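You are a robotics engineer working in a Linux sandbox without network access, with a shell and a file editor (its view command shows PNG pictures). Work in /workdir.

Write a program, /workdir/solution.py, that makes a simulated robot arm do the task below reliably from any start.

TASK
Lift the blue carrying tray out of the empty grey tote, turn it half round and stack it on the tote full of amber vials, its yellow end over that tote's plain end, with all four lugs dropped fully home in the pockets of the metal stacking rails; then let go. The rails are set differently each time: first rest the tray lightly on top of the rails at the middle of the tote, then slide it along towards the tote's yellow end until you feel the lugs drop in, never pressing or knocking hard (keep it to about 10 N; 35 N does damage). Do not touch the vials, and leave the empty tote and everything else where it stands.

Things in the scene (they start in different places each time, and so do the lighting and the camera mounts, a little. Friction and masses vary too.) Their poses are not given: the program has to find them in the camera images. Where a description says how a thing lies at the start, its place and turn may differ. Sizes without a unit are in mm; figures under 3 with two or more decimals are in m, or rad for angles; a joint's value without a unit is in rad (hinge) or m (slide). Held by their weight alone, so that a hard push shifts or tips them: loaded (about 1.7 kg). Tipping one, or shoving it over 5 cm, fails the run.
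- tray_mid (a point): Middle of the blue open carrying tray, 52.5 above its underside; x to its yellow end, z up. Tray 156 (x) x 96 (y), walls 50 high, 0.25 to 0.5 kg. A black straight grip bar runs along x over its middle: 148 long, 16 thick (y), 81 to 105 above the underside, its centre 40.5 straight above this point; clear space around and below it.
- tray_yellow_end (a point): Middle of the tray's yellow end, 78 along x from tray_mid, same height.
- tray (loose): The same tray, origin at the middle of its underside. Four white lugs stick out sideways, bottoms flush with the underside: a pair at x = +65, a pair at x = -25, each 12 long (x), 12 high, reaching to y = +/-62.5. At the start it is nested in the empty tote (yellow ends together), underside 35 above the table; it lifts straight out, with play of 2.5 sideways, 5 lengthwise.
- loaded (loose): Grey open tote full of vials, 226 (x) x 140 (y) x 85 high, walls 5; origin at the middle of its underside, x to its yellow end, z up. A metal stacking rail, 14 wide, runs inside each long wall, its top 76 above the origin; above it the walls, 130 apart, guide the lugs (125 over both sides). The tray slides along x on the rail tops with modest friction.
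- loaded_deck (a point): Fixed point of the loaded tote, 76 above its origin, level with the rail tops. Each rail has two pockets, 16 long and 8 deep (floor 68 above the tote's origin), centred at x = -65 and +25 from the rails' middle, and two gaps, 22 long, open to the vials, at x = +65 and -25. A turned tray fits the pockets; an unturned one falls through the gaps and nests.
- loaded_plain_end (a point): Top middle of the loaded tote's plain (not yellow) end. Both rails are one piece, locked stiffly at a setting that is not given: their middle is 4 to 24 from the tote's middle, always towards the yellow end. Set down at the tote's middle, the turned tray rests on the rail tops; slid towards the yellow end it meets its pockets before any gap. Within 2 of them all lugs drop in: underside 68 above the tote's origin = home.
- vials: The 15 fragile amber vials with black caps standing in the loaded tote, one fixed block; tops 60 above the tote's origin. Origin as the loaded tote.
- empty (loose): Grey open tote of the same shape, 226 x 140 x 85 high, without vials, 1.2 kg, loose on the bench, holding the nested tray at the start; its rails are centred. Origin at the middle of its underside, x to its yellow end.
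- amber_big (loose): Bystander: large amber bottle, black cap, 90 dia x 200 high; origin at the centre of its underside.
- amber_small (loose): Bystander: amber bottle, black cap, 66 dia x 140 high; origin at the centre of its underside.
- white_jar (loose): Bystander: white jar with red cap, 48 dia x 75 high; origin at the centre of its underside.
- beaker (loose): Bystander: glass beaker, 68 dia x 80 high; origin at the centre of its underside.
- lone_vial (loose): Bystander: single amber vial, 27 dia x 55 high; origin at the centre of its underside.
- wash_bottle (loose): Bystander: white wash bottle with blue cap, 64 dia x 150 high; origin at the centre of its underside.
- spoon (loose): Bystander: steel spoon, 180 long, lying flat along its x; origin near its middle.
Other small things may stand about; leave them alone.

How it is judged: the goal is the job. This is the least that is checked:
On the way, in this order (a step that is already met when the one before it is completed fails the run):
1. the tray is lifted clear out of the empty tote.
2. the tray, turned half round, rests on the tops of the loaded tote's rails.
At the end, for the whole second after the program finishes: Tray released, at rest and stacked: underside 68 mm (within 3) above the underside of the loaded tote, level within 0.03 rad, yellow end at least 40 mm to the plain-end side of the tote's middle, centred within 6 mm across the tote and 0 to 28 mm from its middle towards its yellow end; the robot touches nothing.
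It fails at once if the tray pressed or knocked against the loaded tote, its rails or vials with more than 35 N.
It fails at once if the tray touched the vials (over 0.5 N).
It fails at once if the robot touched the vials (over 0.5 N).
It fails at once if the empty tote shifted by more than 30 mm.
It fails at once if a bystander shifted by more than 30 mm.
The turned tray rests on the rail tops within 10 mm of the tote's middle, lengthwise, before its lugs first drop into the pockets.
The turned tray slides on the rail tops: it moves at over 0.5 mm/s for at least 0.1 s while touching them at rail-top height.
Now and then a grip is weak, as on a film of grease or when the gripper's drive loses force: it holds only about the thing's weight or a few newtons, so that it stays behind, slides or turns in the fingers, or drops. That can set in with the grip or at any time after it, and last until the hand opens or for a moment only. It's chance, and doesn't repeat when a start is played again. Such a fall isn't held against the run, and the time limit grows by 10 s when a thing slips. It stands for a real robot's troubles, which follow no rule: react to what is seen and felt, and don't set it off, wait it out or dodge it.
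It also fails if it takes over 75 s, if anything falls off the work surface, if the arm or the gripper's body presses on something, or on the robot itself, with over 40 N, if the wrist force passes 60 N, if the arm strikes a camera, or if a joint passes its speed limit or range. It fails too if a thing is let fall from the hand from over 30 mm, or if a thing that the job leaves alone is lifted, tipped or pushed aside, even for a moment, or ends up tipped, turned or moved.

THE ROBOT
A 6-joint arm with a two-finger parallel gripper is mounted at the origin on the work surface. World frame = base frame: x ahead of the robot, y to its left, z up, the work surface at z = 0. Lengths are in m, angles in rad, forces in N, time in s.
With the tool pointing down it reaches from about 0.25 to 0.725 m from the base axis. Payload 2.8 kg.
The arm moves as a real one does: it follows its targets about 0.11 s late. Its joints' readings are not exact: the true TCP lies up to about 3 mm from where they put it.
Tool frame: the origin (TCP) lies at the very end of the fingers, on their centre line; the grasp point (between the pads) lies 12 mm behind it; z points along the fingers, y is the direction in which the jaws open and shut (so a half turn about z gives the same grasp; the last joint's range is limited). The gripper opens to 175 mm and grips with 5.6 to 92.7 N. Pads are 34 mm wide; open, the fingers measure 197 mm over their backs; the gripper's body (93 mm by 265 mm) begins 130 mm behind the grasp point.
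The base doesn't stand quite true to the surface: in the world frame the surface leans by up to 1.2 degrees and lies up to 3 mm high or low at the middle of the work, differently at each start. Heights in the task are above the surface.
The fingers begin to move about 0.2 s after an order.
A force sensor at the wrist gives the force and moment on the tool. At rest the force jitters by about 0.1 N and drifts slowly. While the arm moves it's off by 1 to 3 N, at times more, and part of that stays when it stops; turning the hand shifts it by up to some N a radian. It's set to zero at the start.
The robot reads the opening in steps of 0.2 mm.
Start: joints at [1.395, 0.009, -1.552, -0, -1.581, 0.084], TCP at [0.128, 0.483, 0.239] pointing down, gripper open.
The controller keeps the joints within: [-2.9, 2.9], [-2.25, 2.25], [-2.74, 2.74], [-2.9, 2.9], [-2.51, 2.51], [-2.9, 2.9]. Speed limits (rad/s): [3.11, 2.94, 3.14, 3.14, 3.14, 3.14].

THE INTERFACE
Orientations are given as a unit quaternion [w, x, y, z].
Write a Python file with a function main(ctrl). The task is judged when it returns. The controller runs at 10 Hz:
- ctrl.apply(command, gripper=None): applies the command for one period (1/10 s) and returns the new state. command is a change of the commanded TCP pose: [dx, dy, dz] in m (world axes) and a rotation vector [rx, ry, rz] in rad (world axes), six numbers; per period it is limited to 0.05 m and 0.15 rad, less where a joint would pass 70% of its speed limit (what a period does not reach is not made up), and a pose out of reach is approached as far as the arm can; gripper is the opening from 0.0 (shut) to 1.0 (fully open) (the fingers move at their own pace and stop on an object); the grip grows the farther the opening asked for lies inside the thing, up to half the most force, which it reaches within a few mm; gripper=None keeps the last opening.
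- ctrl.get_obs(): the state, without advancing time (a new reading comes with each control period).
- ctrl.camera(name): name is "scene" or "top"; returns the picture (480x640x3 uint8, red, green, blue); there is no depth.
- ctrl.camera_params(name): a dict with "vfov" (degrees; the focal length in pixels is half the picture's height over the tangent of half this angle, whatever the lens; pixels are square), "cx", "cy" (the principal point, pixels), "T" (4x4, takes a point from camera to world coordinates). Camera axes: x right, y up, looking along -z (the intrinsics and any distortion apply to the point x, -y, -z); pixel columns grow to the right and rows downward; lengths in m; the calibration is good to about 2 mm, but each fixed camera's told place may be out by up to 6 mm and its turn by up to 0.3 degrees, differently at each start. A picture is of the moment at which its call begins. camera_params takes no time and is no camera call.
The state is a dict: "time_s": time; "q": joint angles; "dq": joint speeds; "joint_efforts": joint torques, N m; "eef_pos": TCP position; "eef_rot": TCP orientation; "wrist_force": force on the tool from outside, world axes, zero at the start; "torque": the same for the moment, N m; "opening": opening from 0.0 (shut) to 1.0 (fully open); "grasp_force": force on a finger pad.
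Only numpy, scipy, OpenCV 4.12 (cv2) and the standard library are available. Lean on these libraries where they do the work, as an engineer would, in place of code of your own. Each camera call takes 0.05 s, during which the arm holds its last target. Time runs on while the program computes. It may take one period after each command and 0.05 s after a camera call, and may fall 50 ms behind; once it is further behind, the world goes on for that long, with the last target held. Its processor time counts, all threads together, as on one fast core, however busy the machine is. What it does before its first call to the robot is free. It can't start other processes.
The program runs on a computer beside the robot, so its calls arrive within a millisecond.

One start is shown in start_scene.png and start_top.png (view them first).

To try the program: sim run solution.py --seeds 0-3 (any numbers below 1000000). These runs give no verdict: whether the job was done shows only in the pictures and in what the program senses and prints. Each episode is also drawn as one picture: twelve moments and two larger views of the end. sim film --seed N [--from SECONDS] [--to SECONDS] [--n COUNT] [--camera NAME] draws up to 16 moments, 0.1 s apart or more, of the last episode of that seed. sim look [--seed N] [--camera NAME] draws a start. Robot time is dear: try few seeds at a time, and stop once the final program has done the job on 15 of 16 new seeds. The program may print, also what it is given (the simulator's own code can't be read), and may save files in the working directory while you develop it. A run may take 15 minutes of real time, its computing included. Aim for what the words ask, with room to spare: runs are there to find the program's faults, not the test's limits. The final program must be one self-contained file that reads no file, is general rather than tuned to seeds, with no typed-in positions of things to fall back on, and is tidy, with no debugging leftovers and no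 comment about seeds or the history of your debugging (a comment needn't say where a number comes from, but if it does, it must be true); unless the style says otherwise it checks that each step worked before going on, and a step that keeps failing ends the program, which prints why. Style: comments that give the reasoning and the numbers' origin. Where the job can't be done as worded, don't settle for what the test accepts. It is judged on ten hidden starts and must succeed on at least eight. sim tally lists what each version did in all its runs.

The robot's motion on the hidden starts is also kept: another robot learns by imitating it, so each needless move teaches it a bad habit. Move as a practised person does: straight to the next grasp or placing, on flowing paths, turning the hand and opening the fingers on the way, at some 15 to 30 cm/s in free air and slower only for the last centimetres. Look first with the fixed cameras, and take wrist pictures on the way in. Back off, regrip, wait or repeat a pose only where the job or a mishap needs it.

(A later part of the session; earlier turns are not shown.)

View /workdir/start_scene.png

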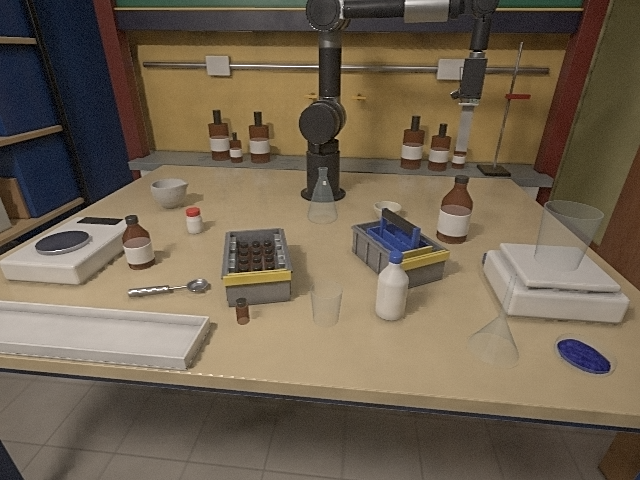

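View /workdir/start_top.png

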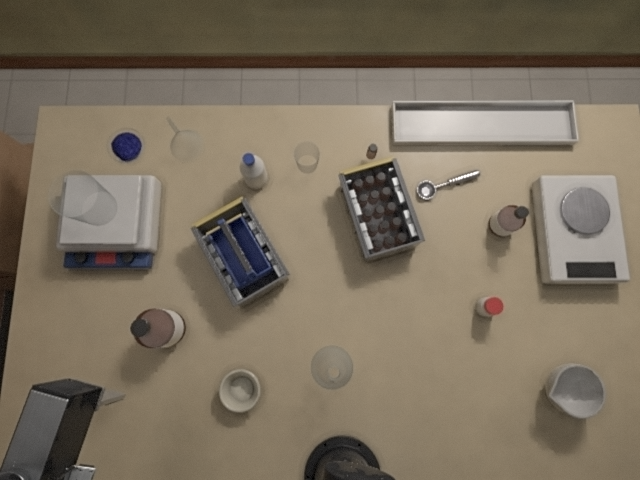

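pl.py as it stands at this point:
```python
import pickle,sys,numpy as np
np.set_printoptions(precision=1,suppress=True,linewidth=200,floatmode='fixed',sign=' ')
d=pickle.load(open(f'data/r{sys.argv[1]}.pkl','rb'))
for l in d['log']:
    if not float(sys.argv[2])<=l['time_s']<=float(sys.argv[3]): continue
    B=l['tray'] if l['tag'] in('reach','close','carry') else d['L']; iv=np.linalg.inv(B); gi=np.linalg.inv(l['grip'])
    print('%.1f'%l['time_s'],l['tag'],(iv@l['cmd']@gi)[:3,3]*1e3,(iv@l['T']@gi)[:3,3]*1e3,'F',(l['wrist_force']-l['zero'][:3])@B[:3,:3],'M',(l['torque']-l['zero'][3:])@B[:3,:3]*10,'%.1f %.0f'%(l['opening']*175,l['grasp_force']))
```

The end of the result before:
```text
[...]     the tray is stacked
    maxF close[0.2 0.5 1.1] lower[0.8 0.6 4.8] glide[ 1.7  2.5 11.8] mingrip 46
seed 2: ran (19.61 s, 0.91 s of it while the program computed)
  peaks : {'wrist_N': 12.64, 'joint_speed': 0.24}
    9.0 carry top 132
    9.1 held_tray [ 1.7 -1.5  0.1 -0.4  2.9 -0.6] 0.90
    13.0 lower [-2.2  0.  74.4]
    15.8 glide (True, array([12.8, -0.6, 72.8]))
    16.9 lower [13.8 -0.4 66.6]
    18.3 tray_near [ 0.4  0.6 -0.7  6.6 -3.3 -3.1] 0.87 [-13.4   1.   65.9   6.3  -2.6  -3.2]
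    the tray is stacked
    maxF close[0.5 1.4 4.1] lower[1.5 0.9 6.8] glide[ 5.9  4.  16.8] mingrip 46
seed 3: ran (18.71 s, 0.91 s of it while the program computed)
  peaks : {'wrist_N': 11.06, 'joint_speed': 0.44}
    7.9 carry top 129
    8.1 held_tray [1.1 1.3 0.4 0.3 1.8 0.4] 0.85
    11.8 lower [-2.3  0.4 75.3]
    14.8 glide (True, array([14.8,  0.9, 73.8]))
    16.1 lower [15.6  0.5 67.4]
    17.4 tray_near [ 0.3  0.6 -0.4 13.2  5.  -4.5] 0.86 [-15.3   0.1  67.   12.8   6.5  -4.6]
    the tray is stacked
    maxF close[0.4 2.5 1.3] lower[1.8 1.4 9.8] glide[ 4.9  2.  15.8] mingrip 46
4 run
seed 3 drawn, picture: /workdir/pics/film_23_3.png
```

```bash
cd /workdir; python3 pl.py 2 5.7 6.8; python3 pl.py 2 12.8 17.3; python3 pl.py 3 11.6 16.4 | cut -c1-100;python3 pl.py 1 12.3 14 | cut -c1-100
```

View /workdir/pics/film_23_3.png

```text
5.8 close [-0.0 -0.0  0.9] [-0.0 -0.1  1.2] F [ 0.3 -0.1  0.4] M [-0.1 -0.1 -0.0] 26.5 0
5.9 close [-0.0 -0.0  0.9] [ 0.0 -0.0  1.2] F [-0.1  1.4  1.1] M [ 3.6  0.1  0.1] 23.4 1
6.0 close [-0.0  1.9  0.9] [ 0.2  0.1  1.0] F [-0.4  1.3  1.5] M [ 3.5  1.3  0.1] 20.5 1
6.1 close [-0.0  3.7  0.9] [ 1.4  1.1 -0.5] F [-0.0  0.8  0.8] M [ 2.0  0.8 -0.1] 17.4 0
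6.2 close [-0.0  3.7  0.9] [ 2.0  2.3 -1.3] F [ 0.4 -0.0 -0.4] M [ 0.2 -0.3  0.1] 18.8 0
6.3 close [-0.0  3.7  0.9] [ 1.4  2.9 -0.5] F [-0.2 -0.1 -0.0] M [-0.1  0.2  0.1] 18.9 0
6.4 close [-0.0  3.7  0.9] [ 1.0  3.0  0.0] F [-0.5 -0.0 -4.1] M [ 0.0  0.6  0.0] 15.9 46
6.5 carry [ 0.0  3.7  1.6] [ 0.7  3.4  0.2] F [-0.2 -0.1 -4.5] M [-0.3  0.1  0.0] 15.9 46
6.6 carry [ 0.1  3.7  5.8] [ 0.3  3.4  0.8] F [-0.4 -0.1 -5.0] M [-0.2  0.2 -0.1] 15.9 46
6.7 carry [  0.3   3.6  15.8] [ 1.2  4.2  4.6] F [ 0.4  0.2 -6.9] M [ 0.3 -0.5 -0.0] 15.9 46
6.8 carry [  0.5   3.4  31.6] [  1.3   4.0  15.5] F [-0.3 -0.4 -6.3] M [-0.1  0.1 -0.0] 15.9 46
12.8 lower [-2.5 -0.0 74.0] [-2.4 -0.1 74.7] F [-0.3  0.4  1.4] M [ 0.1  0.2 -0.1] 15.9 46
12.9 lower [-2.5 -0.0 73.5] [-2.2 -0.0 74.5] F [-1.2  0.5  4.9] M [-0.6  2.0 -0.4] 15.9 46
13.0 lower [-2.5 -0.0 74.0] [-2.2  0.0 74.4] F [-1.5  0.9  6.8] M [-0.4  2.8 -0.6] 15.9 46
13.1 glide [-1.8 -0.0 74.1] [-2.2  0.0 74.4] F [-1.6  1.4  7.7] M [ 0.6  2.7 -0.7] 15.9 46
13.2 glide [-1.1 -0.0 74.1] [-2.1  0.1 74.3] F [-5.4 -1.1 16.8] M [-5.7 11.4 -0.8] 15.9 46
13.3 glide [-0.4 -0.0 74.4] [-1.5  0.4 74.3] F [-3.4 -1.8 15.9] M [-8.0  8.1 -0.5] 15.9 46
13.4 glide [ 0.3 -0.0 74.7] [-1.1  0.6 74.3] F [-4.8 -4.0 16.2] M [-13.5  11.3  -0.8] 15.9 46
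13.5 glide [ 1.0 -0.2 75.0] [-0.9  0.5 74.4] F [-5.9 -3.7 15.1] M [-12.7  13.6  -0.7] 15.9 46
13.6 glide [ 1.7 -0.3 75.2] [-0.2  0.5 74.4] F [-4.0 -3.3 12.5] M [-12.0  10.2  -0.0] 15.9 46
13.7 glide [ 2.4 -0.4 75.4] [  0.7   0.5  74.4] F [-3.4 -2.7 10.4] M [-10.0   8.3  -0.1] 15.9 46
13.8 glide [ 3.1 -0.5 75.6] [  1.5   0.5  74.4] F [-2.8 -2.2  9.4] M [-8.9  7.0 -0.1] 15.9 46
13.9 glide [ 3.8 -0.5 75.7] [  2.4   0.5  74.4] F [-1.1 -1.0  4.6] M [-6.4  2.4 -0.1] 15.9 46
14.0 glide [ 4.5 -0.5 75.7] [  3.4   0.4  74.6] F [-1.1 -0.1  2.6] M [-2.7  1.7 -0.6] 15.9 46
14.1 glide [ 5.2 -0.5 75.6] [  4.4   0.2  74.8] F [-0.3  0.4  1.1] M [-0.3  0.2 -0.1] 15.9 46
14.2 glide [ 5.5 -0.5 75.3] [ 5.2 -0.1 74.9] F [-0.2  0.3  0.3] M [-0.0 -0.1 -0.1] 15.9 46
14.3 glide [ 5.9 -0.5 74.9] [ 5.6 -0.2 74.9] F [-0.3  0.5  0.0] M [ 0.1  0.0 -0.1] 15.9 46
14.4 glide [ 6.2 -0.5 74.6] [ 5.9 -0.3 74.8] F [-0.3  0.3  0.7] M [-0.1  0.1 -0.1] 15.9 46
14.5 glide [ 6.6 -0.5 74.2] [ 6.2 -0.3 74.7] F [-0.8  0.3  1.7] M [-0.5  0.8 -0.2] 15.9 46
14.6 glide [ 6.9 -0.5 73.9] [ 6.5 -0.4 74.6] F [-1.0  0.8  3.4] M [-0.7  1.6 -0.5] 15.9 46
14.7 glide [ 7.6 -0.5 73.8] [ 6.9 -0.4 74.5] F [-1.4  0.6  4.8] M [-1.8  2.7 -0.7] 15.9 46
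14.8 glide [ 8.3 -0.5 73.8] [ 7.7 -0.3 74.4] F [-1.6  0.0  5.4] M [-3.0  2.5 -0.3] 15.9 46
14.9 glide [ 9.0 -0.5 73.8] [ 8.6 -0.2 74.4] F [-1.6 -0.0  6.5] M [-3.1  3.4 -0.1] 15.9 46
15.0 glide [ 9.7 -0.5 73.9] [ 9.3 -0.2 74.4] F [-2.0  0.3  7.3] M [-2.2  4.6 -0.2] 15.9 46
15.1 glide [10.4 -0.5 73.9] [ 9.9 -0.3 74.3] F [-2.1  0.4  7.6] M [-2.3  5.0 -0.5] 15.9 46
15.2 glide [11.1 -0.5 74.0] [10.5 -0.3 74.3] F [-2.1  0.2  6.8] M [-2.1  5.1 -0.4] 15.9 46
15.3 glide [11.8 -0.5 74.0] [11.1 -0.5 73.7] F [-0.2  0.7  0.2] M [ 0.4 -0.6 -0.1] 15.9 46
15.4 glide [12.2 -0.5 73.7] [11.7 -0.5 73.3] F [-0.2  0.5  0.5] M [ 0.2 -0.0 -0.2] 15.9 46
15.5 glide [12.5 -0.5 73.3] [12.1 -0.5 73.3] F [-0.6  0.3  0.6] M [-0.0  0.0 -0.2] 15.9 46
15.6 glide [12.9 -0.5 73.0] [12.4 -0.5 73.2] F [-0.5  0.3  0.8] M [-0.1 -0.0 -0.1] 15.9 46
15.7 glide [13.2 -0.5 72.6] [12.6 -0.5 73.1] F [-0.5  0.4  0.6] M [ 0.1 -0.1 -0.2] 15.9 46
15.8 glide [13.6 -0.5 72.3] [12.8 -0.6 72.8] F [-0.6  0.3  0.6] M [ 0.1  0.0 -0.1] 15.9 46
15.9 lower [13.6 -0.5 71.3] [12.9 -0.8 72.4] F [-0.5  0.5  0.5] M [-0.2  0.1 -0.1] 15.9 46
16.0 lower [13.6 -0.5 70.3] [12.9 -0.8 72.0] F [-0.9  0.0  0.7] M [-0.3  0.5 -0.2] 15.9 46
16.1 lower [13.6 -0.5 69.3] [14.1 -0.1 71.8] F [-0.5  0.4  0.8] M [ 0.2 -0.2 -0.2] 15.9 46
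16.2 lower [13.6 -0.5 68.8] [ 14.4   0.0  70.9] F [-0.1  0.0  0.5] M [-0.2  0.0 -0.1] 15.9 46
16.3 lower [13.6 -0.5 68.3] [14.0 -0.2 69.7] F [-0.3 -0.0  0.5] M [-0.1  0.1 -0.1] 15.9 46
16.4 lower [13.6 -0.5 67.8] [13.8 -0.3 68.8] F [-0.3  0.3  0.2] M [ 0.0  0.2 -0.1] 15.9 46
16.5 lower [13.6 -0.5 67.3] [13.8 -0.4 68.2] F [-0.3 -0.0  0.4] M [-0.0  0.1 -0.0] 15.9 46
16.6 lower [13.6 -0.5 66.8] [13.7 -0.4 67.6] F [-0.3  0.2  0.4] M [ 0.1  0.1 -0.0] 15.9 46
16.7 lower [13.6 -0.5 66.3] [13.7 -0.4 67.1] F [-0.2  0.0  0.5] M [-0.1 -0.0 -0.1] 15.9 46
16.8 lower [13.6 -0.5 65.8] [13.8 -0.4 66.7] F [-0.9  0.5  3.3] M [ 0.1  1.1 -0.3] 15.9 46
16.9 lower [13.6 -0.5 66.2] [13.8 -0.4 66.6] F [-1.2  0.7  5.0] M [-0.4  1.9 -0.4] 15.9 46
17.0 let_go [13.6 -0.5 66.2] [13.8 -0.4 66.6] F [-1.2  0.6  4.9] M [-0.4  1.9 -0.5] 15.9 46
17.1 let_go [13.6 -0.5 66.2] [13.8 -0.4 66.6] F [-1.1  0.8  4.9] M [-0.4  2.0 -0.4] 15.9 46
17.2 let_go [13.6 -0.5 66.2] [14.0 -0.6 66.6] F [-0.5 -0.0  4.7] M [ 0.1  0.1 -0.2] 30.8 0
11.7 lower [-2.5 -0.0 74.5] [-2.2  0.4 75.6] F [-0.2 -0.1  0.4] M [-0.2 -0.0 -0.1] 15.9 46
11.8 lower [-2.5 -0.0 74.0] [-2.2  0.4 75.4] F [-1.6 -0.1  5.4] M [ 0.5  3.3 -0.0] 15.9 46
11.8 lower [-2.5 -0.0 74.9] [-2.3  0.4 75.3] F [-1.8  0.7  7.6] M [ 2.8  3.4  0.1] 15.9 46
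11.9 glide [-1.8 -0.0 74.9] [-2.3  0.4 75.3] F [-1.9  0.5  7.6] M [ 2.6  3.7  0.2] 15.9 46
12.1 glide [-1.1 -0.0 75.0] [-2.2  0.3 75.3] F [-4.9  2.0 15.8] M [  6.0  10.8   0.0] 15.9 46
12.2 glide [-0.4  0.0 75.3] [-1.6  0.1 75.3] F [-3.4  0.3 13.3] M [ 2.6  7.9  0.1] 15.9 46
12.2 glide [  0.3   0.0  75.5] [-0.7 -0.0 75.3] F [-3.2  0.1 12.0] M [ 2.1  7.8  0.2] 15.9 46
12.3 glide [  1.0   0.0  75.7] [ 0.2 -0.1 75.3] F [-2.7  0.1 10.6] M [ 1.8  6.3  0.3] 15.9 46
12.4 glide [  1.7   0.0  75.8] [ 1.0 -0.2 75.3] F [-2.6 -0.2  9.6] M [ 1.7  5.9  0.2] 15.9 46
12.6 glide [  2.4   0.0  75.9] [ 2.0 -0.2 75.4] F [-2.0 -0.1  6.8] M [ 1.9  4.2  0.1] 15.9 46
12.7 glide [  3.1   0.0  76.0] [ 2.6 -0.1 75.4] F [-0.8 -0.3  3.3] M [ 0.7  1.8  0.1] 15.9 46
12.8 glide [  3.8   0.0  75.9] [  3.2   0.0  75.5] F [-0.6 -0.4  1.4] M [ 0.4  1.0  0.0] 15.9 46
12.8 glide [  4.2   0.0  75.6] [  3.8   0.0  75.6] F [-0.2 -0.2  0.4] M [ 0.0 -0.0  0.1] 15.9 46
12.9 glide [  4.5   0.0  75.2] [  4.2   0.1  75.5] F [-0.2  0.0  0.3] M [-0.0  0.2 -0.2] 15.9 46
13.1 glide [  4.9   0.0  74.9] [  4.5   0.0  75.5] F [-0.4 -0.0  0.9] M [ 0.1  0.5 -0.0] 15.9 46
13.2 glide [  5.2   0.0  74.5] [  4.8   0.0  75.4] F [-0.6 -0.1  2.1] M [ 0.7  1.0  0.1] 15.9 46
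13.2 glide [  5.9   0.0  74.4] [  5.2   0.0  75.4] F [-1.1 -0.1  3.5] M [ 1.1  2.2  0.1] 15.9 46
13.3 glide [  6.6   0.0  74.4] [ 6.0 -0.0 75.4] F [-1.3 -0.1  4.7] M [ 1.2  2.9  0.1] 15.9 46
13.4 glide [  7.3   0.0  74.4] [ 6.8 -0.1 75.4] F [-1.6  0.0  5.4] M [ 1.3  3.5  0.3] 15.9 46
13.6 glide [  8.0   0.0  74.4] [ 7.6 -0.2 75.4] F [-1.6  0.1  6.1] M [ 1.3  3.8  0.2] 15.9 46
13.7 glide [  8.7   0.0  74.4] [ 8.2 -0.1 75.3] F [-1.4  0.1  6.7] M [ 0.8  4.3  0.0] 15.9 46
13.8 glide [  9.4   0.0  74.5] [ 8.9 -0.1 75.3] F [-2.0 -0.2  7.5] M [ 0.9  4.6 -0.1] 15.9 46
13.8 glide [ 10.1   0.0  74.5] [ 9.5 -0.1 75.3] F [-2.0 -0.3  7.5] M [ 0.8  4.9 -0.1] 15.9 46
13.9 glide [ 10.8   0.0  74.6] [ 10.3   0.0  75.3] F [-1.9 -0.1  7.5] M [-0.1  4.7 -0.1] 15.9 46
14.1 glide [ 11.5   0.0  74.7] [ 11.0   0.2  75.3] F [-2.1 -0.1  7.3] M [-0.1  4.7 -0.1] 15.9 46
14.2 glide [ 12.2   0.0  74.7] [ 11.7   0.3  75.2] F [-1.9 -0.1  6.3] M [-0.3  4.3 -0.2] 15.9 46
14.2 glide [ 12.9   0.0  74.8] [ 12.5   0.4  75.1] F [-0.1 -0.1  2.4] M [-2.2  0.1 -0.5] 15.9 46
14.3 glide [ 13.6   0.0  74.7] [ 13.2   0.7  74.7] F [-0.1  0.0  0.4] M [ 0.5  0.1  0.0] 15.9 46
14.4 glide [ 14.0   0.0  74.3] [ 13.9   0.7  74.5] F [-0.2 -0.1  0.3] M [-0.2 -0.0  0.1] 15.9 46
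14.6 glide [ 14.3   0.0  74.0] [ 14.3   0.7  74.5] F [-0.3 -0.1  0.4] M [-0.1  0.0 -0.0] 15.9 46
14.7 glide [ 14.7   0.0  73.6] [ 14.5   0.7  74.3] F [-0.4 -0.2  0.4] M [-0.1  0.2  0.1] 15.9 46
14.8 glide [ 15.0   0.0  73.3] [ 14.7   0.8  74.1] F [-0.4  0.2  0.3] M [-0.1  0.1  0.1] 15.9 46
14.8 glide [ 15.4   0.0  72.9] [ 14.8   0.9  73.8] F [-0.6 -0.1  0.5] M [-0.3  0.2 -0.0] 15.9 46
14.9 lower [ 15.4   0.0  71.9] [ 14.8   1.0  73.4] F [-0.4  0.1  0.3] M [ 0.1  0.2 -0.1] 15.9 46
15.1 lower [ 15.4   0.0  70.9] [ 14.9   1.0  73.1] F [-1.0 -0.3  0.3] M [ 0.2  0.8 -0.0] 15.9 46
15.2 lower [ 15.4   0.0  69.9] [ 16.2   0.4  72.8] F [ 0.1 -0.1  0.9] M [-0.1 -0.1 -0.2] 15.9 46
15.2 lower [ 15.4   0.0  69.4] [ 16.4   0.3  71.9] F [-0.3 -0.0  0.8] M [-0.2  0.1 -0.1] 15.9 46
15.3 lower [ 15.4   0.0  68.9] [ 16.1   0.4  70.7] F [-0.2 -0.0  0.3] M [-0.1  0.2 -0.0] 15.9 46
15.4 lower [ 15.4   0.0  68.4] [ 15.9   0.5  69.9] F [-0.3 -0.2  0.6] M [-0.3  0.2  0.1] 15.9 46
15.6 lower [ 15.4   0.0  67.9] [ 15.8   0.5  69.2] F [ 0.1 -0.2  0.3] M [ 0.0 -0.0  0.1] 15.9 46
15.7 lower [ 15.4   0.0  67.4] [ 15.8   0.6  68.6] F [ 0.3 -0.0  0.6] M [-0.1  0.1 -0.0] 15.9 46
15.8 lower [ 15.4   0.0  66.9] [ 15.7   0.6  68.1] F [ 0.3 -0.2  0.6] M [-0.2  0.1 -0.1] 15.9 46
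15.8 lower [ 15.4   0.0  66.4] [ 15.7   0.6  67.5] F [ 0.1 -0.1  0.8] M [-0.2  0.0 -0.0] 15.9 46
15.9 lower [ 15.4   0.0  65.9] [ 15.7   0.5  67.5] F [-1.3  0.6  6.9] M [ 2.5  3.4 -0.1] 15.9 46
16.1 lower [ 15.4   0.0  67.0] [ 15.6   0.5  67.4] F [-1.6  1.4  9.8] M [ 4.7  3.8 -0.1] 15.9 46
16.1 let_go [ 15.4   0.0  67.0] [ 15.6   0.5  67.4] F [-1.4  1.6  9.8] M [ 5.1  3.6 -0.1] 15.9 46
16.2 let_go [ 15.4   0.0  67.0] [ 15.6   0.5  67.4] F [-1.6  1.6  9.7] M [ 5.3  3.7 -0.1] 15.9 46
16.4 let_go [ 15.4   0.0  67.0] [ 15.7   0.3  67.4] F [ 0.1 -0.1  4.4] M [-0.2  0.3 -0.0] 30.8 0
12.4 lower [-2.5  0.0 77.9] [-2.4 -0.3 78.3] F [ 0.8 -0.5  4.8] M [ 1.5  1.1 -0.1] 15.9 46
12.5 glide [-1.8  0.0 77.9] [-2.4 -0.3 78.2] F [ 1.0 -0.7  5.7] M [ 1.1  0.5 -0.1] 15.9 46
12.6 glide [-1.1  0.0 77.9] [-2.6 -0.3 77.7] F [ 1.7 -0.2 11.8] M [ 3.7  1.4 -0.3] 15.9 46
12.7 glide [-0.4  0.0 78.1] [-2.3 -0.5 77.5] F [-0.1  2.5 11.4] M [ 9.8  8.5 -0.9] 15.9 46
12.8 glide [  0.3   0.0  78.2] [-1.8 -1.0 77.4] F [-1.6  1.4 10.6] M [ 6.9 12.1 -0.8] 15.9 46
12.9 glide [  1.0   0.0  78.4] [-1.0 -1.4 77.5] F [-1.1  0.5  9.3] M [ 4.6 10.7 -0.1] 15.9 46
13.0 glide [  1.7   0.0  78.5] [-0.3 -1.5 77.6] F [-0.8 -0.2  7.9] M [ 3.3  9.0  0.1] 15.9 46
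13.1 glide [  2.4   0.0  78.6] [ 0.6 -1.2 77.7] F [-0.8  0.2  5.5] M [ 2.5  6.7  0.7] 15.9 46
13.2 glide [  3.1   0.0  78.6] [ 1.7 -0.8 77.9] F [-0.5  0.1  3.8] M [ 1.9  4.6  0.3] 15.9 46
13.3 glide [  3.8   0.0  78.5] [ 2.7 -0.6 78.0] F [-0.1  0.1  2.3] M [ 1.2  2.6  0.0] 15.9 46
13.4 glide [  4.5   0.0  78.5] [ 3.6 -0.5 78.2] F [ 0.2  0.2  1.4] M [ 0.6  1.3 -0.1] 15.9 46
13.5 glide [  4.8   0.0  78.1] [ 4.3 -0.4 78.2] F [ 0.2  0.0  1.2] M [ 0.4  0.5 -0.0] 15.9 46
13.6 glide [  5.2   0.0  77.8] [ 4.7 -0.4 78.1] F [ 0.0 -0.0  1.9] M [ 0.6  1.6  0.2] 15.9 46
13.7 glide [  5.9   0.0  77.7] [ 5.0 -0.3 78.0] F [-0.2 -0.1  2.3] M [ 1.2  2.5  0.1] 15.9 46
13.8 glide [  6.6   0.0  77.6] [ 5.6 -0.4 78.0] F [ 0.1  0.1  2.1] M [ 1.3  2.4  0.0] 15.9 46
13.9 glide [  7.3   0.0  77.6] [ 6.4 -0.4 77.9] F [-0.1 -0.3  2.7] M [ 1.0  3.3  0.2] 15.9 46
14.0 glide [  8.0   0.0  77.5] [ 7.2 -0.2 77.9] F [-0.1 -0.1  3.1] M [ 1.4  3.7  0.3] 15.9 46
```

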